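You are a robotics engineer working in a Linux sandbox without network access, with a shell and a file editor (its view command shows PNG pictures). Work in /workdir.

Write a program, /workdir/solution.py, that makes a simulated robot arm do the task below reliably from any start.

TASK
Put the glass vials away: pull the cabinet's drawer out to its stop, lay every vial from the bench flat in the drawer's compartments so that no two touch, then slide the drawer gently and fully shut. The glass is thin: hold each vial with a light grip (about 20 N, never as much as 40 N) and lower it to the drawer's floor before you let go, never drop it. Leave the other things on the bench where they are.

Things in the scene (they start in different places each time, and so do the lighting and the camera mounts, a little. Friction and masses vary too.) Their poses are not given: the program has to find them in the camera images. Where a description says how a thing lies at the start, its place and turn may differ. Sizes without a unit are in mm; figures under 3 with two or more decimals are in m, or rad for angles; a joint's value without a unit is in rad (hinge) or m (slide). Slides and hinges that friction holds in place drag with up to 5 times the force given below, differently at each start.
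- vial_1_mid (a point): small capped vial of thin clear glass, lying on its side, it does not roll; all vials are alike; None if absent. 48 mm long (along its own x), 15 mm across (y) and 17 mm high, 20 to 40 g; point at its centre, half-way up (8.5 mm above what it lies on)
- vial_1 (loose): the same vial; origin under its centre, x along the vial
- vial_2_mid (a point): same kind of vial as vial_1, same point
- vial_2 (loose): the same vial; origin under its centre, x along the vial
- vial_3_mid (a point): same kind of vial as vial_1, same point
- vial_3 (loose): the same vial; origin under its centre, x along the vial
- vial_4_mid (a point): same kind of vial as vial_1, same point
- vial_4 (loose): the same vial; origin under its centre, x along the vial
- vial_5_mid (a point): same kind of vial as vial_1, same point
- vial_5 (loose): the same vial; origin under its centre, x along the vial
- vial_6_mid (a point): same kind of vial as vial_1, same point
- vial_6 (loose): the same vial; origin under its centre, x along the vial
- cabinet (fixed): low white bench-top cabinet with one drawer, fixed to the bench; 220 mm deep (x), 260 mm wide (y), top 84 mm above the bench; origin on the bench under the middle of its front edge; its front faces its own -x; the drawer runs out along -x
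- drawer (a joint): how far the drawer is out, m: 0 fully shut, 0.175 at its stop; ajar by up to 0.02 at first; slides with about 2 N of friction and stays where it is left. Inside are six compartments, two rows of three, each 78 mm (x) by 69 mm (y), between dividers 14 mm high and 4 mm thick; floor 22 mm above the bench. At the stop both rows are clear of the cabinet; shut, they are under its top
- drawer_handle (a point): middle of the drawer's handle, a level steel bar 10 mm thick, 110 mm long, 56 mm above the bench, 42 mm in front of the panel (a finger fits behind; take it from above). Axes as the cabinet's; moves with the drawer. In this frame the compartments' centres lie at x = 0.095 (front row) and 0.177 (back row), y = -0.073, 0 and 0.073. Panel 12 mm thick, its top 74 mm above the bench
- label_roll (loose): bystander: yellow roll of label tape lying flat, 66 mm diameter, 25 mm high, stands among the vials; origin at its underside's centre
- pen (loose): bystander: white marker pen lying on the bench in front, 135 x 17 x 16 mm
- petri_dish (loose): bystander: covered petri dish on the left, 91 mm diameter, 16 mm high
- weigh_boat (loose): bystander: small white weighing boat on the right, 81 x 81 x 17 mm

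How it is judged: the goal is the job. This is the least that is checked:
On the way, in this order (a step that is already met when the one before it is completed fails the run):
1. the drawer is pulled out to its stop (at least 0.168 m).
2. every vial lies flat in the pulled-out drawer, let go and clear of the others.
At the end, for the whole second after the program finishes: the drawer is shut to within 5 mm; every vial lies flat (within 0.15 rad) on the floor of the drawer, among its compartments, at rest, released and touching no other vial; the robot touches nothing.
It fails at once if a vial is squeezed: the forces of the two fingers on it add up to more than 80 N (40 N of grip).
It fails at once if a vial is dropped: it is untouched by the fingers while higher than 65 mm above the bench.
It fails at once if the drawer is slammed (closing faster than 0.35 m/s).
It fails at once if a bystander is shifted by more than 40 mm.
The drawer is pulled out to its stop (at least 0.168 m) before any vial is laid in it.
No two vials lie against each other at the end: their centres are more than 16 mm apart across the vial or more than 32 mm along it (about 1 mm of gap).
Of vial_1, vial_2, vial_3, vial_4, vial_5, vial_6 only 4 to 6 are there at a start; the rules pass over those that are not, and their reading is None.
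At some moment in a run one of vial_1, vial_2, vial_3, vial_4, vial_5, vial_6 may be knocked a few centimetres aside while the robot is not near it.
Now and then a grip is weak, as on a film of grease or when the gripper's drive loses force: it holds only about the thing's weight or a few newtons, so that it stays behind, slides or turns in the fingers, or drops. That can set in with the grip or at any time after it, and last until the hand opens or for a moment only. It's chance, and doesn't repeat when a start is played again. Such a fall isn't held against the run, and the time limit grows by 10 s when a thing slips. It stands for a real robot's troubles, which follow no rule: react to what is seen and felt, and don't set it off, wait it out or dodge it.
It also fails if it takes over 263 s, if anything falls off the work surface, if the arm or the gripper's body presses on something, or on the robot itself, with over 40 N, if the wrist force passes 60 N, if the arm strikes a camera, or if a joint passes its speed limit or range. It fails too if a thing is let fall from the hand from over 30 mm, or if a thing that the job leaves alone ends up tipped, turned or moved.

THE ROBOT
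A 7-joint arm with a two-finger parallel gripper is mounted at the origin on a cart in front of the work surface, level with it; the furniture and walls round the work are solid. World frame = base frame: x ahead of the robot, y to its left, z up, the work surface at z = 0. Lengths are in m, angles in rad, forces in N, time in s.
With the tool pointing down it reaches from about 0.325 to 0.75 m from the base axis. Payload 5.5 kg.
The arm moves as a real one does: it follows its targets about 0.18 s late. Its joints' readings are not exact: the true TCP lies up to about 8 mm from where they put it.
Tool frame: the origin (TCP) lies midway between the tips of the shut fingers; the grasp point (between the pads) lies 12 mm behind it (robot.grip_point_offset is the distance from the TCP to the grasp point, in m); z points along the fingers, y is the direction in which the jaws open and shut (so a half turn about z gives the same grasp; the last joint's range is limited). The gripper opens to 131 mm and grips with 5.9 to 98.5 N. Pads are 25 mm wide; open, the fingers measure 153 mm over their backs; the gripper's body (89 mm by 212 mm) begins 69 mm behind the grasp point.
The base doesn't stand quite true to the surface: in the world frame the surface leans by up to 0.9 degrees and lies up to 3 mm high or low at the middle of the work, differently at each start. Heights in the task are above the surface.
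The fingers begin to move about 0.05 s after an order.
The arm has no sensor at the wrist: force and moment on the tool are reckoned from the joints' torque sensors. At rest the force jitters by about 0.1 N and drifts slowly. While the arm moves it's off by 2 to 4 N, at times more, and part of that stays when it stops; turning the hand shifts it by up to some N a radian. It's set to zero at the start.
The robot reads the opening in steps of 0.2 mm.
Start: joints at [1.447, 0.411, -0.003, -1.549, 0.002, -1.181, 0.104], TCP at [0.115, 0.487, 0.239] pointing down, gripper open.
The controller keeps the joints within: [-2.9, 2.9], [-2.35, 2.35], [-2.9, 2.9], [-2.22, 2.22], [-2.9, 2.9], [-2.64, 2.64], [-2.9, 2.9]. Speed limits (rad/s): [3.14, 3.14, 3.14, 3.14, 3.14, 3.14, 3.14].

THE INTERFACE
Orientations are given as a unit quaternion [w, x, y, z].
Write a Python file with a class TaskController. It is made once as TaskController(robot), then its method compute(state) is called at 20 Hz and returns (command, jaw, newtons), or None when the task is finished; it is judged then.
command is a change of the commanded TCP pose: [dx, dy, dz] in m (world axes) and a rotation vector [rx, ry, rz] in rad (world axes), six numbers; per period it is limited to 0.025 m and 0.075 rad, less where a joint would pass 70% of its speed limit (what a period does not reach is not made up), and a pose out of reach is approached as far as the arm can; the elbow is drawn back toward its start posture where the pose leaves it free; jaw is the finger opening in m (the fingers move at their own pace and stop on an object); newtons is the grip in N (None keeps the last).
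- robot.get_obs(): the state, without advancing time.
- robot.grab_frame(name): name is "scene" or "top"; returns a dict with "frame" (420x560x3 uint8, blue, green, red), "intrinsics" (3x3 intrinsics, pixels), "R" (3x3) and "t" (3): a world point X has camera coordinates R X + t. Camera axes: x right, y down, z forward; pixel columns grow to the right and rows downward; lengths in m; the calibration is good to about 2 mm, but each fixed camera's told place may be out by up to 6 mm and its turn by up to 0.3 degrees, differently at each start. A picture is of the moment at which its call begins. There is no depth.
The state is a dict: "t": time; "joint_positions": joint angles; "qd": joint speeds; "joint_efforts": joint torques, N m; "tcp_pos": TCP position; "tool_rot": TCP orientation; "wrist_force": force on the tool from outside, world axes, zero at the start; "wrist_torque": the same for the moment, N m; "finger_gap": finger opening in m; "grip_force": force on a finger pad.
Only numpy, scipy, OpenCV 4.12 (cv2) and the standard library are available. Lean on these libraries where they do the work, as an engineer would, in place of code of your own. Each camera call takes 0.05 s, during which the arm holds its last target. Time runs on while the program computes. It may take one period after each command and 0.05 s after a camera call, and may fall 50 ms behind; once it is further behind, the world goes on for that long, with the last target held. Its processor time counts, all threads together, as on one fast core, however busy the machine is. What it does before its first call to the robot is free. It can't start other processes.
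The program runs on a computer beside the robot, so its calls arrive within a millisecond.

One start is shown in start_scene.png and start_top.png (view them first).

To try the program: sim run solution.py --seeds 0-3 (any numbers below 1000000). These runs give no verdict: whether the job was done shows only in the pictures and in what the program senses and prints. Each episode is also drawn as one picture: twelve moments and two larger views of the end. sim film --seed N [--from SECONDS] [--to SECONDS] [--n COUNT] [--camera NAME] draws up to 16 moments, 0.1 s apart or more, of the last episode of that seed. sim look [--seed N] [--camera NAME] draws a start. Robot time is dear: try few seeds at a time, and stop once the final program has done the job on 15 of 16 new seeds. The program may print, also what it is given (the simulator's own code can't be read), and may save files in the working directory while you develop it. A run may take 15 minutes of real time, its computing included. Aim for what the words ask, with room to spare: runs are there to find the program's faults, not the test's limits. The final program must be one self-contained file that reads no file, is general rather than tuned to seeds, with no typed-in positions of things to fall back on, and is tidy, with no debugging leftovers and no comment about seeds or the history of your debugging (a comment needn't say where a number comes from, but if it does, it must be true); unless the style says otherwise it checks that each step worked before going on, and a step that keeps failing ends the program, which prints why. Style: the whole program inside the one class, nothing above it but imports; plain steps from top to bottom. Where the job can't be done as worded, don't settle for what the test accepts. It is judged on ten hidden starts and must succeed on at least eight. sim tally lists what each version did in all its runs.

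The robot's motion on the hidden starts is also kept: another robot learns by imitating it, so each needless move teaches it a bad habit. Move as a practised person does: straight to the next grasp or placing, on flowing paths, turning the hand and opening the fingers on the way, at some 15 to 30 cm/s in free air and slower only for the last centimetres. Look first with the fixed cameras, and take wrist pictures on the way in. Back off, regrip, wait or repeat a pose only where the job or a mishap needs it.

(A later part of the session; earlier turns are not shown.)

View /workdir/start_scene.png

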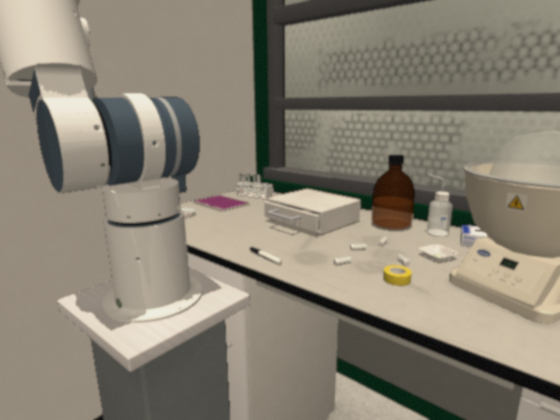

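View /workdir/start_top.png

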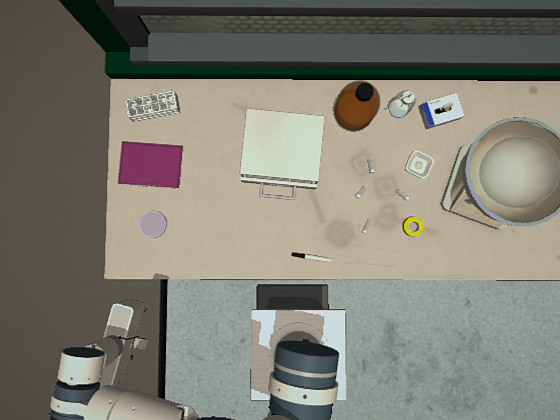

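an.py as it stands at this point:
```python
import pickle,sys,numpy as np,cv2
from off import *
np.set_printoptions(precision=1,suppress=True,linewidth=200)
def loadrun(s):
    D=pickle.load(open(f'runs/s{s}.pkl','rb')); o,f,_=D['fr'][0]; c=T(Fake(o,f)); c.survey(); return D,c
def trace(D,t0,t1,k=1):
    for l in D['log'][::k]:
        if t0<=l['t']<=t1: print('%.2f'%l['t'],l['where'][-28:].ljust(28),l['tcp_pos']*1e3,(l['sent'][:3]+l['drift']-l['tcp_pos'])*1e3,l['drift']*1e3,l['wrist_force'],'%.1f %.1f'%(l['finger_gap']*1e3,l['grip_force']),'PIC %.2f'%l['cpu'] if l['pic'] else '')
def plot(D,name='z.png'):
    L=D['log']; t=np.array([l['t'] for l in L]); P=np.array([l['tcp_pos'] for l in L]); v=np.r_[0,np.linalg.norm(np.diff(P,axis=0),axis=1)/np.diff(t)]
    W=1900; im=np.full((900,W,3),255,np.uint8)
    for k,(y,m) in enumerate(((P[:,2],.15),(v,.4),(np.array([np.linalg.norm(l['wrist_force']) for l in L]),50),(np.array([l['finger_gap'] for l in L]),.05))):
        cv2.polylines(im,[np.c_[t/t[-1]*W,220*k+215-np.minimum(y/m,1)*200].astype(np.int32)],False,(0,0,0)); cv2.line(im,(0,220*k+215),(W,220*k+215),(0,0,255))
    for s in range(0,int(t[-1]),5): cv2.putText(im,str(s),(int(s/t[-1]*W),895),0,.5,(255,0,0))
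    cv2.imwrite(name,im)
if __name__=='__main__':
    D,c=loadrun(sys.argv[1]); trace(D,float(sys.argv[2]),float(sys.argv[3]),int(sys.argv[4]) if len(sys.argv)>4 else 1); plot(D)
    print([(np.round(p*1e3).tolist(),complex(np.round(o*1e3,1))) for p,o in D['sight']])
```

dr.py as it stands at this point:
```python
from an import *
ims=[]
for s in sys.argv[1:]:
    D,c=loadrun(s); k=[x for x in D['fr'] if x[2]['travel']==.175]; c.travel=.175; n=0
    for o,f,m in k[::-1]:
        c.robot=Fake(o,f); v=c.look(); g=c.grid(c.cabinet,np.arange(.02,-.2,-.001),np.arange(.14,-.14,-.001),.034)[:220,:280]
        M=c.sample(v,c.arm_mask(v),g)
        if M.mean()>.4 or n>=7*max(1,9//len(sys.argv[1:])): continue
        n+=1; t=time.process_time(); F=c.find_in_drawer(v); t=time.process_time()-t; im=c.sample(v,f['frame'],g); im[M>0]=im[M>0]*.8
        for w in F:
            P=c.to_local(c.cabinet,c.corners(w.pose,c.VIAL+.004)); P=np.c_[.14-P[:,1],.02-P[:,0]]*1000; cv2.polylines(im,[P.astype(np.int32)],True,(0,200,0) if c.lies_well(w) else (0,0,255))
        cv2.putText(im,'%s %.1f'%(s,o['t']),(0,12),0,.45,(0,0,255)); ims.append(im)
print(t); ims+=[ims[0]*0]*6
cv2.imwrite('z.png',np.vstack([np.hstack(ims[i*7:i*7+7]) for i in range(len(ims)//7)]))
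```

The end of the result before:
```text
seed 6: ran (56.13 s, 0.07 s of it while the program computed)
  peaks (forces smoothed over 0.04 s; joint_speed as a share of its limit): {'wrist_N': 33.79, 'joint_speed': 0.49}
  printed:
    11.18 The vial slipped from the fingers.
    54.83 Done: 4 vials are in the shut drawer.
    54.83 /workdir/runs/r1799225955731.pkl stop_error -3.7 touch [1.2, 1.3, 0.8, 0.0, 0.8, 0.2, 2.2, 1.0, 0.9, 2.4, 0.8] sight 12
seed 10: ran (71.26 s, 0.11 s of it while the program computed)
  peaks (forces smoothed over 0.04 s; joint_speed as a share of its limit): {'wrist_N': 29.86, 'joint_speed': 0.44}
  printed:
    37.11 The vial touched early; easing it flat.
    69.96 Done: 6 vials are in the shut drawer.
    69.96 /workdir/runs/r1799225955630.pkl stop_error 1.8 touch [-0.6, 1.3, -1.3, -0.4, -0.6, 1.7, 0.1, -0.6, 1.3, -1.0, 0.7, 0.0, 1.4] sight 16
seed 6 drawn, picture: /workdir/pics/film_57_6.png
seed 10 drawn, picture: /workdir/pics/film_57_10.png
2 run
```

```bash
cd /workdir && export OMP_NUM_THREADS=1; python3 an.py 6 8.5 19 2; python3 an.py 10 35.5 40 1;  python3 dr.py 6 10 23
```

View /workdir/z.png

View /workdir/pics/film_57_6.png

```text
8.53 stow_vials/move/pick/until   [ 530.  -170.1   85.1] [  7.8 -16.5 -37.3] [2.2 4.1 6.9] [ 0.4 -0.7  2. ] 37.0 0.0 PIC 0.03
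8.68 stow_vials/move/pick/until   [ 533.  -186.5   64.7] [  4.7   0.9 -28.3] [2.2 4.1 6.9] [-0.4 -0.1  0. ] 37.0 0.0 
8.78 ow_vials/move/pick/feel_down [ 536.8 -186.8   51.3] [  1.    2.2 -23.4] [2.2 4.1 6.9] [ 0.1 -0.5  2. ] 37.0 0.0 
8.88 ow_vials/move/pick/feel_down [ 539.9 -185.4   39.8] [ -2.1   1.1 -16. ] [2.2 4.1 6.9] [ 0.1 -2.   2.6] 37.0 0.0 
8.97 ow_vials/move/pick/feel_down [ 538.5 -184.    30. ] [-0.8 -0.4 -9. ] [2.2 4.1 6.9] [0.8 0.8 0.7] 37.0 0.0 
9.07 ow_vials/move/pick/feel_down [ 537.9 -183.9   24.5] [-0.2 -0.5 -6.3] [2.2 4.1 6.9] [1.5 0.3 1.1] 37.0 0.0 
9.18 ow_vials/move/pick/feel_down [ 538.1 -184.4   21.4] [-0.4  0.  -6. ] [2.2 4.1 6.9] [ 0.4 -0.7  0.7] 37.0 0.0 
9.28 ow_vials/move/pick/feel_down [ 538.  -184.6   18.4] [-0.2  0.2 -5.5] [2.2 4.1 6.9] [ 1.3 -2.2  1.1] 37.0 0.0 
9.38 ow_vials/move/pick/feel_down [ 537.7 -184.5   15.3] [ 0.   0.2 -4.2] [2.2 4.1 6.9] [ 1.4 -3.5  0.6] 37.0 0.0 
9.47 ow_vials/move/pick/feel_down [ 537.4 -184.5   12.5] [ 0.3  0.1 -2.8] [2.2 4.1 6.9] [ 1.2 -3.5  0.4] 37.0 0.0 
9.57 ow_vials/move/pick/feel_down [ 537.3 -184.5   10.4] [ 0.2  0.1 -2.2] [2.  4.  6.5] [ 2.1 -3.1  1.2] 37.0 0.0 
9.68 ow_vials/move/pick/feel_down [ 537.4 -184.5    9. ] [ 0.3  0.1 -1.9] [1.9 4.  6.3] [ 1.6 -2.9  1.4] 37.0 0.0 
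9.78 ow_vials/move/pick/feel_down [ 537.4 -184.5    7.8] [ 0.3  0.1 -1.8] [1.9 3.9 6.2] [ 1.8 -2.7  1. ] 37.0 0.0 
9.88 ow_vials/move/pick/feel_down [ 537.5 -184.4    6.9] [ 0.2  0.1 -2. ] [1.9 3.9 6.1] [ 1.4 -2.6  1. ] 37.0 0.0 
9.97 ow_vials/move/pick/feel_down [ 537.7 -184.4    5.9] [ 0.1  0.  -2.2] [1.9 3.9 6.1] [ 1.1 -1.7  0.7] 37.0 0.0 
10.07 ow_vials/move/pick/feel_down [ 537.7 -184.4    4.7] [ 0.1  0.  -2.3] [1.9 3.9 6.1] [ 1.  -0.6  1.1] 37.0 0.0 
10.18 ow_vials/move/pick/feel_down [ 537.7 -184.4    3.6] [ 0.1 -0.  -2.3] [1.9 3.9 6. ] [ 0.7 -0.8  1.8] 37.0 0.0 
10.28 ow_vials/move/pick/feel_down [ 537.6 -184.4    2.4] [ 0.1 -0.  -2.3] [1.9 3.9 6. ] [ 1.4 -0.9  1.6] 37.0 0.0 
10.38 ow_vials/move/pick/feel_down [ 537.6 -184.4    1.2] [ 0.1  0.  -2.3] [1.8 3.9 6. ] [ 0.6 -1.2  3. ] 37.0 0.7 
10.47 stow_vials/move/pick/until   [ 537.7 -184.4    1.1] [0. 0. 6.] [1.8 3.9 6. ] [-2.1  1.9 20. ] 37.0 9.2 
10.57 stow_vials/move/pick/close   [ 537.7 -184.4    1.1] [0.1 0.  2.1] [1.8 3.9 6. ] [-2.1  2.4 21.5] 37.0 9.8 
10.68 stow_vials/move/pick/close   [ 536.3 -183.6    1.1] [ 1.4 -0.8  2.1] [1.8 3.9 6. ] [-2.9  1.9 12.4] 22.5 5.1 
10.78 stow_vials/move/place/until  [ 536.2 -183.8    1.1] [ 1.6 -0.5  3.6] [1.8 3.9 6. ] [-3.7  2.6 17.8] 14.8 23.6 
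10.88 stow_vials/move/place/until  [ 536.2 -183.9    1.1] [ 1.6 -0.5 14.1] [1.8 3.9 6. ] [-4.5  4.1 25.4] 14.8 24.9 
10.97 stow_vials/move/place/until  [ 536.6 -184.4    1.4] [ 1.2 -0.  30.8] [1.8 3.9 6. ] [-0.3 -1.7  0.7] 15.1 2.1 
11.07 stow_vials/move/place/until  [ 534.4 -183.3    8.8] [ 5.1  2.8 42.4] [1.8 3.9 6. ] [ 0.2 -1.3 -1.1] 15.1 1.2 
11.18 stow_vials/move/let_go       [ 533.  -183.2   25.5] [10.8 13.1 43.2] [1.8 3.9 6. ] [-0.9 -1.4  0.1] 6.2 0.0 
11.28 stow_vials/move/let_go       [ 535.6 -182.2   44.9] [12.4 22.  38.7] [1.8 3.9 6. ] [-0.  -3.   1.6] 7.4 0.0 
11.38 stow_vials/move/search/until [ 541.1 -171.9   62.1] [ 9.5 18.6 31.8] [1.8 3.9 6. ] [-0.1 -1.4  0.4] 23.4 0.0 
11.47 stow_vials/move/search/until [ 545.6 -162.4   77.2] [ 4.2 15.5 24.1] [1.8 3.9 6. ] [ 0.6 -0.2  1.2] 26.5 0.0 
11.57 stow_vials/move/search/until [ 548.  -154.8   88.3] [-0.4 18.3 19.7] [1.8 3.9 6. ] [ 1.7 -1.9 -0.7] 27.0 0.0 
11.68 stow_vials/move/search/until [ 548.  -148.1   97.2] [-3.4 26.6 12.8] [1.8 3.9 6. ] [ 0.3 -3.4 -0. ] 27.0 0.0 
11.78 stow_vials/move/search/until [ 550.1 -139.1  106.4] [-9.3 36.1  3.6] [1.8 3.9 6. ] [ 2.2 -2.1  2.4] 27.0 0.0 
11.88 tow_vials/move/search/glance [ 544.5 -124.4  109.5] [-9.3 49.3  0.5] [1.8 3.9 6. ] [-1.1 -2.6 -0.3] 27.0 0.0 
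12.03 stow_vials/move/search/until [537.  -96.4 110.1] [-8.3 53.  -0.1] [1.8 3.9 6. ] [ 0.  -1.5  0.9] 27.0 0.0 
12.12 stow_vials/move/search/until [533.5 -75.  110.4] [-10.4  59.   -0.4] [1.8 3.9 6. ] [-0.5 -4.4 -0.3] 27.0 0.0 
12.22 stow_vials/move/search/until [528.3 -49.7 110.4] [-11.   62.3  -0.4] [1.8 3.9 6. ] [-0.3 -2.2  1.6] 27.0 0.0 
12.32 stow_vials/move/search/until [522.9 -22.3 110.6] [-11.7  64.2  -0.6] [1.8 3.9 6. ] [-1.3 -2.7  2.8] 27.0 0.0 
12.43 stow_vials/move/search/until [517.4   6.  110.7] [-12.1  65.1  -0.7] [1.8 3.9 6. ] [ 0.9 -1.   1.1] 27.0 0.0 
12.53 stow_vials/move/pick/until   [511.6  35.  110.8] [-14.9  78.1  -0.8] [1.8 3.9 6. ] [ 2.4 -2.6  1.8] 27.0 0.0 PIC 0.26
12.72 stow_vials/move/pick/until   [501.1  88.9 110.9] [-8.8 42.6 -0.9] [1.8 3.9 6. ] [-0.3  1.2 -0.8] 27.0 0.0 
12.82 stow_vials/move/pick/until   [496.9 104.6 110.8] [-6.2 29.9 -0.8] [1.8 3.9 6. ] [-0.7 -0.2 -1.5] 27.0 0.0 
12.93 stow_vials/move/pick         [492.7 125.4 110.6] [-0.3 -6.  -0.6] [1.8 3.9 6. ] [-1.3  1.8  0.4] 27.0 0.0 
13.03 stow_vials/move/pick         [491.  131.5 110.4] [  4.2 -33.7  -0.4] [1.8 3.9 6. ] [-1.2  2.4  0. ] 35.1 0.0 
13.12 stow_vials/move/pick         [492.1 124.  109.8] [  6.2 -50.9   0.2] [1.8 3.9 6. ] [-1.   3.2 -0.5] 36.8 0.0 
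13.22 stow_vials/move/pick         [495.1 102.6 110.1] [  6.5 -56.8  -0.1] [1.8 3.9 6. ] [0.6 0.1 1.6] 37.0 0.0 
13.32 stow_vials/move/pick         [498.2  76.8 110.9] [  7.  -59.8  -0.9] [1.8 3.9 6. ] [ 0.5 -0.  -0.9] 37.0 0.0 
13.43 stow_vials/move/pick         [500.   50.  111.4] [  8.9 -62.6  -1.4] [1.8 3.9 6. ] [-1.3  1.3 -1.2] 37.0 0.0 
13.53 stow_vials/move/pick/until   [505.   21.8 112.3] [  9.3 -78.6  -2.3] [1.8 3.9 6. ] [-0.7 -0.5  1.3] 37.0 0.0 PIC 0.04
13.68 stow_vials/move/pick/until   [510.3 -24.4 112.2] [  7.6 -60.4  -2.2] [1.8 3.9 6. ] [-0.6 -3.1  1.7] 37.0 0.0 
13.78 stow_vials/move/pick/until   [514.  -50.2 112.2] [  7.  -60.4  -2.3] [1.8 3.9 6. ] [-1.2  1.5  1.4] 37.0 0.0 
13.88 stow_vials/move/pick/until   [517.3 -79.8 112.2] [  6.7 -53.7  -6.8] [1.8 3.9 6. ] [ 0.4 -1.8  0.9] 37.0 0.0 
13.97 stow_vials/move/pick/until   [ 520.5 -106.3  111.7] [  5.8 -46.2 -16. ] [1.8 3.9 6. ] [-0.6 -0.2  0.2] 37.0 0.0 
14.07 stow_vials/move/pick/until   [ 523.7 -129.9  107.9] [  4.4 -37.1 -25.5] [1.8 3.9 6. ] [0.4 0.6 1.1] 37.0 0.0 
14.18 stow_vials/move/pick/glance  [ 523.8 -150.1   99.3] [  5.6 -27.2 -35.5] [1.8 3.9 6. ] [ 0.2 -0.1  1.5] 37.0 0.0 
14.32 stow_vials/move/pick/until   [ 526.4 -172.7   79.1] [  3.3  -5.9 -32.8] [1.8 3.9 6. ] [2.1 0.1 1.6] 37.0 0.0 
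14.43 stow_vials/move/pick/until   [ 526.3 -179.5   64.4] [  3.7   0.9 -28.9] [1.8 3.9 6. ] [-1.5 -1.   2.5] 37.0 0.0 
14.53 ow_vials/move/pick/feel_down [ 529.9 -179.1   50.2] [  0.1   0.5 -23.3] [1.8 3.9 6. ] [-1.2 -1.4  1.4] 37.0 0.0 
14.62 ow_vials/move/pick/feel_down [ 532.3 -178.1   38.8] [ -2.3  -0.5 -15.3] [1.8 3.9 6. ] [-0.7 -0.9  2.5] 37.0 0.0 
14.72 ow_vials/move/pick/feel_down [ 530.8 -177.4   29.3] [-0.7 -1.3 -8.6] [1.8 3.9 6. ] [-0.1 -1.4  2.3] 37.0 0.0 
14.82 ow_vials/move/pick/feel_down [ 530.6 -177.7   24.6] [-0.5 -0.9 -6.7] [1.8 3.9 6. ] [-0.1 -1.7  2.9] 37.0 0.0 
14.93 ow_vials/move/pick/feel_down [ 530.9 -178.4   21.8] [-0.8 -0.3 -6.7] [1.8 3.9 6. ] [ 0.6 -0.5  3.1] 37.0 0.0 
15.03 ow_vials/move/pick/feel_down [ 530.7 -178.5   18.9] [-0.6 -0.1 -6.5] [1.8 3.9 6. ] [ 0.6 -0.9  2.6] 37.0 0.0 
15.12 ow_vials/move/pick/feel_down [ 530.4 -178.5   15.8] [-0.4 -0.1 -6.3] [1.8 3.9 6. ] [ 1.2 -0.6  2.6] 37.0 0.0 
15.22 ow_vials/move/pick/feel_down [ 530.3 -178.6   12.8] [-0.2 -0.1 -6. ] [1.8 3.9 6. ] [ 1.4 -1.2  3. ] 37.0 0.0 
15.32 ow_vials/move/pick/feel_down [ 530.1 -178.6    9.9] [-0.1 -0.  -5.2] [1.8 3.9 6. ] [ 1.5 -1.4  2.3] 37.0 0.0 
15.43 ow_vials/move/pick/feel_down [ 530.  -178.6    7.1] [ 0.  -0.1 -4. ] [1.8 3.9 6. ] [ 2.2 -0.5  2.8] 37.0 0.0 
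15.53 ow_vials/move/pick/feel_down [ 529.9 -178.6    4.9] [ 0.1 -0.1 -2.9] [1.8 3.9 6. ] [ 1.6 -0.8  2.4] 37.0 0.0 
15.62 ow_vials/move/pick/feel_down [ 530.  -178.6    3.3] [ 0.1 -0.  -2.5] [1.8 3.9 6. ] [ 1.3 -0.7  2.6] 37.0 0.0 
15.72 ow_vials/move/pick/feel_down [ 530.  -178.6    2. ] [ 0.  -0.  -2.5] [1.8 3.9 6. ] [1.6 0.4 2.3] 37.0 0.0 
15.82 stow_vials/move/pick/until   [ 530.  -178.7    1.3] [0. 0. 6.] [1.8 3.9 6. ] [ 1.   2.3 11.5] 37.0 5.1 
15.93 stow_vials/move/pick/close   [ 530.1 -178.7    1.2] [-0.   0.1  4.1] [1.8 3.9 6. ] [-0.7  3.9 20.9] 37.0 9.7 
16.02 stow_vials/move/pick/close   [ 528.5 -177.7    1.2] [ 1.5 -1.   2.1] [1.8 3.9 6. ] [-3.3  5.6 13.1] 32.0 5.9 
16.12 stow_vials/move/pick/close   [ 528.6 -178.     1.3] [ 1.4 -0.6  2.1] [1.8 3.9 6. ] [-0.9  2.9  7.8] 14.8 21.5 
16.23 stow_vials/move/place/until  [ 528.6 -178.     1.3] [ 1.5 -0.6  7.8] [1.8 3.9 6. ] [-0.9  3.  12. ] 14.8 22.2 
16.32 stow_vials/move/place/until  [ 528.6 -178.     1.3] [ 1.5 -0.6 22. ] [1.8 3.9 6. ] [-1.1  3.2 13.7] 14.8 22.5 
16.43 stow_vials/move/place/until  [ 527.2 -177.6    3.6] [ 3.4 -0.  38.2] [1.8 3.9 6. ] [ 2.2 -0.7 -1.9] 14.8 20.0 
16.52 stow_vials/move/place/until  [ 525.1 -177.4   16.6] [ 9.   7.3 43.9] [1.8 3.9 6. ] [ 1.1 -0.9 -1.1] 14.8 20.0 
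16.62 stow_vials/move/place/until  [ 526.8 -177.9   35.8] [13.7 21.7 39. ] [1.8 3.9 6. ] [ 2.5 -2.1 -1.7] 14.8 20.0 
16.73 stow_vials/move/place/until  [ 531.4 -172.3   54. ] [18.1 35.1 26.6] [1.8 3.9 6. ] [ 0.8 -4.5 -0.3] 14.8 20.0 
16.82 stow_vials/move/place/until  [ 538.6 -159.1   68.7] [21.6 44.7 11.9] [1.8 3.9 6. ] [-0.8 -3.1  1. ] 14.8 20.0 
16.93 stow_vials/move/place/until  [ 547.2 -141.7   76.5] [24.9 52.8  4.1] [1.8 3.9 6. ] [ 0.4 -3.2 -0. ] 14.8 20.0 
17.02 stow_vials/move/place/until  [ 559.2 -119.8   82.2] [25.4 57.7 -1.6] [1.8 3.9 6. ] [ 2.3 -4.   0.7] 14.8 20.0 
17.12 stow_vials/move/place/until  [570.5 -94.6  82.5] [26.9 59.6 -1.9] [1.8 3.9 6. ] [ 1.  -2.7 -0.6] 14.8 20.0 
17.23 stow_vials/move/place/until  [582.6 -67.8  82.2] [26.9 58.7 -1.6] [1.8 3.9 6. ] [-0.6 -1.9  0.3] 14.8 20.0 
17.32 stow_vials/move/place/until  [595.1 -40.8  82.1] [25.5 55.4 -1.5] [1.8 3.9 6. ] [ 0.3 -1.7 -0.8] 14.8 20.0 
17.43 stow_vials/move/place/until  [607.2 -14.7  81.8] [22.8 49.2 -1.2] [1.8 3.9 6. ] [ 0.9 -2.1  1.5] 14.8 20.0 
17.52 stow_vials/move/place/until  [618.1   9.5  81.6] [19.  40.4 -1.1] [1.8 3.9 6. ] [ 0.9 -4.6  0.2] 14.8 20.0 
17.62 stow_vials/move/place/glance [627.6  30.3  81.3] [14.5 30.1 -7.4] [1.8 3.9 6. ] [ 0.2 -2.9 -1. ] 14.8 20.0 
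17.77 stow_vials/move/place/until  [638.1  50.8  79.4] [  4.4  10.5 -16.9] [1.8 3.9 6. ] [ 1.6 -3.8  1.5] 14.8 20.0 
17.88 stow_vials/move/place/until  [639.7  56.7  74.1] [  2.8   4.7 -20.2] [1.8 3.9 6. ] [ 2.  -3.9  1. ] 14.8 20.0 
17.98 w_vials/move/place/feel_down [641.5  58.2  65.7] [  1.1   3.2 -19.3] [1.8 3.9 6. ] [ 1.  -4.2 -0.1] 14.8 20.0 
18.07 w_vials/move/place/feel_down [644.3  61.5  57.5] [ -1.7  -0.1 -14.2] [1.8 3.9 6. ] [ 1.3 -4.4  0.8] 14.8 20.0 
18.18 w_vials/move/place/feel_down [642.5  63.2  48.8] [ 0.  -1.8 -8.3] [1.8 3.9 6. ] [ 0.2 -3.7  0.5] 14.8 20.0 
18.27 w_vials/move/place/feel_down [642.4  62.4  44.3] [ 0.1 -1.  -6.6] [1.8 3.9 6. ] [ 0.7 -3.2  2.3] 14.8 20.0 
18.38 w_vials/move/place/feel_down [642.9  61.6  41.6] [-0.4 -0.3 -6.7] [1.8 3.9 6. ] [ 0.8 -4.   2.5] 14.8 20.0 
18.48 w_vials/move/place/feel_down [642.9  61.5  38.6] [-0.3 -0.1 -6.2] [1.8 3.9 6. ] [ 0.8 -4.1  2.5] 14.8 20.0 
18.57 w_vials/move/place/feel_down [642.7  61.5  35.6] [-0.2 -0.1 -4.9] [1.8 3.9 6. ] [ 1.2 -4.2  2.1] 14.8 20.0 
18.68 w_vials/move/place/feel_down [642.5  61.4  32.8] [ 0.  -0.  -3.5] [1.8 3.9 6. ] [ 0.8 -4.1  2. ] 14.8 20.0 
18.77 w_vials/move/place/feel_down [642.5  61.3  30.8] [ 0.1  0.  -2.7] [1.8 3.9 6. ] [ 1.4 -4.3  1.5] 14.8 20.0 
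18.88 w_vials/move/place/feel_down [642.5  61.3  29.5] [ 0.   0.  -2.6] [1.8 3.9 6. ] [ 0.9 -5.2  1. ] 14.8 20.0 
18.98 w_vials/move/place/feel_down [642.5  61.3  28.1] [ 0.   0.  -2.4] [1.8 3.9 6. ] [ 1.  -4.7  1.8] 14.8 20.0 
[([113.0, 483.0], (-0.9-3.9j)), ([452.0, 198.0], (0.4-7.1j)), ([467.0, 65.0], (-1-8j)), ([530.0, -170.0], (-1.2-11.1j)), ([525.0, -159.0], (-2.2-10.5j)), ([686.0, -143.0], (0.6-9j)), ([667.0, -163.0], (-0.2-9.2j)), ([639.0, -158.0], (0.9-7j)), ([566.0, 46.0], (-0.6-7j)), ([579.0, -49.0], (-1.2-7.9j)), ([623.0, -39.0], (-0.6-8j)), ([557.0, -27.0], (-1.4-8.1j))]
35.51 stow_vials/move/place/until  [552.5  38.7  81.1] [20.4 54.1 -2.2] [1.2 0.5 3.7] [3.5 1.2 0.8] 14.8 20.0 
35.56 stow_vials/move/place/until  [557.4  51.9  80.5] [19.6 51.6 -1.6] [1.2 0.5 3.7] [3.5 0.4 0.5] 14.8 20.0 
35.61 stow_vials/move/place/until  [562.1  64.6  80.1] [18.9 48.9 -1.2] [1.2 0.5 3.7] [2.7 0.6 0.3] 14.8 20.0 
35.66 stow_vials/move/place/until  [566.7  76.9  80. ] [17.8 45.7 -1. ] [1.2 0.5 3.7] [ 2.  -0.4 -0.8] 14.8 20.0 
35.71 stow_vials/move/place/until  [571.2  88.5  79.9] [16.5 42.2 -1. ] [1.2 0.5 3.7] [ 3.2  0.3 -1. ] 14.8 20.0 
35.76 stow_vials/move/place/until  [575.4  99.6  79.9] [15.1 38.2 -0.9] [1.2 0.5 3.7] [ 0.9  1.7 -0. ] 14.8 20.0 
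35.81 stow_vials/move/place/until  [579.3 109.8  79.8] [13.5 33.9 -0.9] [1.2 0.5 3.7] [2.  1.6 0.4] 14.8 20.0 
35.86 stow_vials/move/place/until  [582.8 119.2  79.7] [11.8 29.2 -1.5] [1.2 0.5 3.7] [1.1 0.3 1.4] 14.8 20.0 
35.91 stow_vials/move/place/glance [586.  127.7  79.6] [10.4 25.3 -5.3] [1.2 0.5 3.7] [1.2 0.7 0.5] 14.8 20.0 
35.96 stow_vials/move/place/until  [588.8 135.   79.5] [  8.1  19.2 -11.1] [1.2 0.5 3.7] [-0.1  1.1  0.7] 14.8 20.0 PIC 0.03
36.06 stow_vials/move/place/until  [594.  146.4  77.9] [  2.9   7.9 -14.1] [1.2 0.5 3.7] [2.2 0.8 0.8] 15.1 2.8 
36.11 stow_vials/move/place/until  [595.1 150.1  75.8] [  1.9   4.1 -16.5] [1.2 0.5 3.7] [1.7 2.  2. ] 15.1 2.7 
36.16 stow_vials/move/place/until  [595.3 151.8  73.2] [  1.7   2.3 -18. ] [1.2 0.5 3.7] [1.2 1.9 2.8] 14.8 20.0 
36.21 w_vials/move/place/feel_down [595.  152.5  69.4] [  2.    1.6 -18.9] [1.2 0.5 3.7] [0.3 1.4 2.4] 14.8 20.0 
36.26 w_vials/move/place/feel_down [595.5 154.3  64.7] [  1.5  -0.2 -17.8] [1.2 0.5 3.7] [0.3 0.2 1.8] 14.8 20.0 
36.31 w_vials/move/place/feel_down [596.  156.6  60.3] [  1.   -2.5 -15.4] [1.2 0.5 3.7] [0.1 0.7 2.9] 14.8 20.0 
36.36 w_vials/move/place/feel_down [596.7 157.6  56.1] [  0.3  -3.6 -12.6] [1.2 0.5 3.7] [-0.4  1.7  2.8] 14.8 20.0 
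36.41 w_vials/move/place/feel_down [597.5 157.   52.3] [ -0.4  -3.  -10.2] [1.2 0.5 3.7] [0.1 0.5 2.8] 14.8 20.0 
36.46 w_vials/move/place/feel_down [598.  155.5  49. ] [-1.  -1.5 -8.3] [1.2 0.5 3.7] [ 0.8 -0.9  1.7] 14.8 20.0 
36.51 w_vials/move/place/feel_down [598.5 154.6  46.7] [-1.5 -0.5 -7.4] [1.2 0.5 3.7] [-0.4 -0.4  1.4] 14.8 20.0 
36.56 w_vials/move/place/feel_down [599.  154.1  45.1] [-2.  -0.1 -7.2] [1.2 0.5 3.7] [-1.   0.5  2. ] 14.8 20.0 
36.61 w_vials/move/place/feel_down [599.1 153.8  43.6] [-2.1  0.2 -7.1] [1.2 0.5 3.7] [-0.3  0.6  2.3] 14.8 20.0 
36.66 w_vials/move/place/feel_down [598.8 153.8  42.1] [-1.8  0.2 -7. ] [1.2 0.5 3.7] [-0.3  0.5  2.2] 14.8 20.0 
36.71 w_vials/move/place/feel_down [598.4 154.   40.5] [-1.4 -0.  -6.8] [1.2 0.5 3.7] [-0.1  0.3  1.9] 14.8 20.0 
36.76 w_vials/move/place/feel_down [598.1 154.2  39. ] [-1.1 -0.1 -6.7] [1.2 0.5 3.7] [1.  0.4 2.4] 14.8 20.0 
36.81 w_vials/move/place/feel_down [597.9 154.1  37.5] [-0.9 -0.1 -6.6] [1.2 0.5 3.7] [0.8 0.6 2.4] 14.8 20.0 
36.86 w_vials/move/place/feel_down [597.8 154.1  35.9] [-0.8 -0.1 -6.4] [1.2 0.5 3.7] [ 1.2 -0.2  2.4] 14.8 20.0 
36.91 w_vials/move/place/feel_down [597.6 154.1  34.4] [-0.6 -0.1 -6.2] [1.2 0.5 3.7] [ 0.9 -0.2  2.9] 14.8 20.0 
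36.96 w_vials/move/place/feel_down [597.5 154.1  32.9] [-0.5 -0.1 -5.8] [1.2 0.5 3.7] [0.8 0.4 2.9] 14.8 20.0 
37.01 w_vials/move/place/feel_down [597.3 154.1  31.4] [-0.3 -0.1 -5.3] [1.2 0.5 3.7] [0.8 0.2 3.4] 14.8 20.0 
37.06 w_vials/move/place/feel_down [597.1 154.   30. ] [-0.1 -0.  -4.6] [1.2 0.5 3.7] [0.9 0.9 3.2] 14.8 20.0 
37.11 s/move/place/ease_flat/until [597.  154.   28.6] [0.1 0.  4.5] [1.2 0.5 3.7] [0.3 1.7 8.8] 14.8 20.0 
37.16 s/move/place/ease_flat/until [597.  154.   27.7] [0.  0.1 5.4] [1.2 0.5 3.7] [-0.1  1.2  6.6] 15.1 6.0 
37.21 s/move/place/ease_flat/until [596.8 153.9  26.9] [0.2 0.2 4.2] [1.2 0.5 3.7] [ 0.9  1.6 14.5] 15.1 6.0 
37.26 s/move/place/ease_flat/until [596.2 153.8  27. ] [0.8 0.2 2.1] [1.2 0.5 3.7] [0.1 1.2 4.1] 15.1 6.0 
37.31 s/move/place/ease_flat/until [595.5 153.9  27. ] [1.5 0.1 2.1] [1.2 0.5 3.7] [2.1 2.6 4.5] 15.1 6.0 
37.36 s/move/place/ease_flat/until [594.6 153.5  27.1] [2.4 0.5 2. ] [1.2 0.5 3.7] [1.1 1.9 3.2] 15.1 6.0 
37.41 s/move/place/ease_flat/until [594.6 153.6  27.2] [2.4 0.5 1.9] [1.2 0.5 3.7] [1.4 2.2 1.8] 15.1 6.0 
37.46 s/move/place/ease_flat/until [594.8 153.6  27.4] [2.2 0.4 1.7] [1.2 0.5 3.7] [0.7 2.  1.5] 15.1 6.0 
37.51 s/move/place/ease_flat/until [595.5 153.7  28. ] [1.5 0.3 1.1] [1.2 0.5 3.7] [0.8 1.8 1.6] 15.1 6.0 
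37.56 w_vials/move/place/ease_flat [596.  153.8  28.3] [1.  0.2 0.7] [1.2 0.5 3.7] [0.7 1.6 1.4] 15.1 6.0 
37.61 w_vials/move/place/ease_flat [596.3 153.9  28.6] [0.7 0.1 0.3] [1.2 0.5 3.7] [0.4 1.6 0.9] 15.1 6.0 
37.66 w_vials/move/place/ease_flat [596.6 154.   28.9] [ 0.4  0.  -0.2] [1.2 0.5 3.7] [0.  2.  0.7] 15.1 6.0 
37.71 w_vials/move/place/ease_flat [596.9 154.1  29.2] [ 0.1 -0.  -0.8] [1.2 0.5 3.7] [0.1 1.8 0.4] 15.1 6.0 
37.76 w_vials/move/place/ease_flat [597.1 154.1  29.4] [-0.1 -0.1 -1.4] [1.2 0.5 3.7] [-0.1  2.5  0.6] 15.1 6.0 
37.81 w_vials/move/place/ease_flat [597.3 154.1  29.6] [-0.3 -0.1 -2. ] [1.2 0.5 3.7] [-0.3  2.5  0.2] 15.1 6.0 
37.86 w_vials/move/place/ease_flat [597.4 154.2  29.8] [-0.4 -0.2 -2.7] [1.2 0.5 3.7] [-0.   2.1  0.9] 15.1 6.0 
37.91 w_vials/move/place/ease_flat [597.6 154.1  30. ] [-0.6 -0.1 -3.3] [1.2 0.5 3.7] [-0.2  2.4  0.9] 15.1 6.0 
37.96 w_vials/move/place/ease_flat [597.5 154.1  29.6] [-0.5 -0.  -3.5] [1.2 0.5 3.7] [0.2 2.9 0.6] 15.1 6.0 
38.01 w_vials/move/place/ease_flat [597.  153.9  28.8] [ 0.   0.1 -3.2] [1.2 0.5 3.7] [0.1 2.6 0.1] 15.1 6.0 
38.06 w_vials/move/place/ease_flat [596.6 153.8  28. ] [ 0.4  0.2 -2.8] [1.2 0.5 3.7] [-0.7  2.4  0.1] 15.1 6.0 
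38.11 w_vials/move/place/ease_flat [596.7 153.9  27.2] [ 0.4  0.2 -2.5] [1.2 0.5 3.7] [-0.1  2.5 -0.2] 15.1 6.0 
38.16 w_vials/move/place/ease_flat [596.9 153.9  26.9] [ 0.1  0.1 -2.6] [1.2 0.5 3.7] [-1.6  2.   3.6] 15.1 6.0 
38.21 w_vials/move/place/ease_flat [597.3 153.9  26.8] [-0.3  0.2 -2.9] [1.2 0.5 3.7] [-3.6  2.6 13.4] 15.1 6.0 
38.26 w_vials/move/place/ease_flat [597.6 153.8  26.8] [-0.6  0.2 -3.2] [1.2 0.5 3.7] [-3.4  2.5 13.9] 15.1 6.1 
38.31 w_vials/move/place/ease_flat [597.8 153.8  26.5] [-0.8  0.2 -3.2] [1.2 0.5 3.7] [-3.5  2.5 13.2] 15.1 6.0 
38.36 w_vials/move/place/ease_flat [597.8 153.8  26.1] [-0.8  0.2 -3. ] [1.2 0.5 3.7] [-3.   2.6 13.6] 15.1 6.0 
38.41 w_vials/move/place/ease_flat [597.9 153.8  25.8] [-0.9  0.2 -2.7] [1.2 0.5 3.7] [-2.8  2.3 13.7] 15.1 6.0 
38.46 w_vials/move/place/ease_flat [598.  153.8  25.5] [-1.   0.2 -2.4] [1.2 0.5 3.7] [-2.9  2.  13.5] 15.1 6.0 
38.51 w_vials/move/place/ease_flat [598.  153.8  25.2] [-1.   0.2 -2.1] [1.2 0.5 3.7] [-2.9  2.3 13.5] 15.1 6.1 
38.56 w_vials/move/place/ease_flat [598.1 153.8  25.1] [-1.1  0.2 -1.9] [1.2 0.5 3.7] [-2.6  2.4 13.7] 15.1 6.1 
38.61 w_vials/move/place/ease_flat [598.1 153.8  25. ] [-1.1  0.2 -1.9] [1.2 0.5 3.7] [-2.8  2.  13.5] 15.1 6.0 
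38.66 w_vials/move/place/ease_flat [598.1 153.8  24.9] [-1.1  0.2 -1.8] [1.2 0.5 3.7] [-2.8  1.9 13.9] 15.1 6.0 
38.71 stow_vials/move/place/let_go [598.1 153.8  24.9] [0. 0. 0.] [1.2 0.5 3.7] [-2.7  1.8 13.8] 15.1 6.0 
38.76 stow_vials/move/place/let_go [598.1 153.8  24.9] [-0. -0. -0.] [1.2 0.5 3.7] [-2.9  1.6 13.4] 14.8 20.0 
38.81 stow_vials/move/place/let_go [597.6 154.   24. ] [ 0.5 -0.2  0.9] [1.2 0.5 3.7] [-0.2  1.6 -0.1] 20.1 0.0 
38.86 stow_vials/move/pick/until   [597.1 154.2  23.3] [ 1.  -0.4  3.1] [1.2 0.5 3.7] [-1.4  2.  -0.6] 24.6 0.0 PIC 0.11
38.96 stow_vials/move/pick/until   [599.3 154.5  24.6] [-1.2 -0.7  6. ] [1.2 0.5 3.7] [ 0.4  2.2 -0.3] 26.8 0.0 
39.01 stow_vials/move/pick/until   [599.1 154.1  24.7] [-1.  -0.3 12.2] [1.2 0.5 3.7] [ 0.3  2.1 -0.3] 27.0 0.0 
39.06 stow_vials/move/pick/until   [598.4 153.7  24.8] [-0.3  0.1 20.1] [1.2 0.5 3.7] [-0.   2.2 -0.2] 27.0 0.0 
39.11 stow_vials/move/pick/until   [597.2 153.6  25.1] [ 0.9  0.3 28.8] [1.2 0.5 3.7] [0.3 2.8 0.2] 27.0 0.0 
39.16 stow_vials/move/pick/until   [595.3 153.3  26.2] [ 2.8 -0.4 37.2] [1.2 0.5 3.7] [-0.2  2.1 -1.4] 27.0 0.0 
39.21 stow_vials/move/pick/until   [594.2 152.8  30.7] [ 3.9 -2.4 42.3] [1.2 0.5 3.7] [-0.8  1.7 -1.8] 27.0 0.0 
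39.26 stow_vials/move/pick/until   [595.2 152.6  38.9] [ 2.8 -6.2 43.2] [1.2 0.5 3.7] [-1.2  1.5 -2. ] 27.0 0.0 
39.31 stow_vials/move/pick/until   [596.6 152.6  48.9] [  1.3 -11.7  41.2] [1.2 0.5 3.7] [-0.5  2.3 -1.2] 27.0 0.0 
39.36 stow_vials/move/pick         [597.6 152.5  59.3] [  0.3 -18.3  37.1] [1.2 0.5 3.7] [ 1.4  4.  -0.1] 27.0 0.0 
39.41 stow_vials/move/pick         [597.9 150.9  69.2] [ -0.1 -24.8  31.6] [1.2 0.5 3.7] [2.3 4.9 0.4] 27.0 0.0 
39.46 stow_vials/move/pick         [598.  146.7  78.3] [ -0.4 -29.8  24.1] [1.2 0.5 3.7] [-0.4  3.9 -0.2] 31.8 0.0 
39.51 stow_vials/move/pick         [598.4 141.3  86.5] [ -0.8 -34.6  15.9] [1.2 0.5 3.7] [ 0.6  2.9 -1.2] 35.1 0.0 
39.56 stow_vials/move/pick         [599.3 135.5  93.6] [ -1.9 -39.9   8.8] [1.2 0.5 3.7] [1.2 1.6 0.2] 36.3 0.0 
39.61 stow_vials/move/pick         [601.4 129.   99.6] [ -4.2 -45.5   2.9] [1.2 0.5 3.7] [0.3 2.5 1.8] 36.8 0.0 
39.66 stow_vials/move/pick         [602.1 120.8 103. ] [ -5.  -50.   -0.5] [1.2 0.5 3.7] [-0.6  1.9  0.6] 36.8 0.0 
39.71 stow_vials/move/pick         [601.2 111.3 104. ] [ -4.2 -53.8  -1.5] [1.2 0.5 3.7] [ 0.2  2.  -0.9] 37.0 0.0 
39.76 stow_vials/move/pick         [599.4 100.6 104.1] [ -2.6 -56.9  -1.6] [1.2 0.5 3.7] [ 1.6  2.3 -0. ] 37.0 0.0 
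39.81 stow_vials/move/pick         [598.2  88.8 104.1] [ -1.6 -59.4  -1.7] [1.2 0.5 3.7] [ 0.3  3.4 -0.6] 37.0 0.0 
39.86 stow_vials/move/pick         [598.2  76.2 104.2] [ -1.7 -61.5  -1.7] [1.2 0.5 3.7] [-0.2  3.4 -0.9] 37.0 0.0 
39.91 stow_vials/move/pick         [598.2  63.  104.3] [ -1.9 -63.1  -1.9] [1.2 0.5 3.7] [1.5 2.4 1. ] 37.0 0.0 
39.96 stow_vials/move/pick         [598.1  49.3 104.4] [ -1.9 -64.4  -2. ] [1.2 0.5 3.7] [0.1 3.  1.4] 37.0 0.0 
[([114.0, 486.0], (1.4+1.7j)), ([433.0, 257.0], (0.6-3.1j)), ([420.0, 169.0], (-0.2-3j)), ([601.0, -103.0], (-1.1-5.5j)), ([601.0, -103.0], (-3-0.8j)), ([691.0, -121.0], (-1.9-2.5j)), ([671.0, -131.0], (-2.9-2.2j)), ([638.0, -121.0], (-3.2-5.2j)), ([528.0, 222.0], (-1-1j)), ([466.0, -165.0], (-3.2-0.2j)), ([589.0, 135.0], (-1.3-1.8j)), ([594.0, -172.0], (-4.8-5.1j)), ([522.0, 142.0], (-2-1j)), ([594.0, 63.0], (-2.1-1.9j)), ([368.0, -395.0], (-7.1-0.1j)), ([506.0, 74.0], (-2.1-0.8j))]
0.01531195200000024
```

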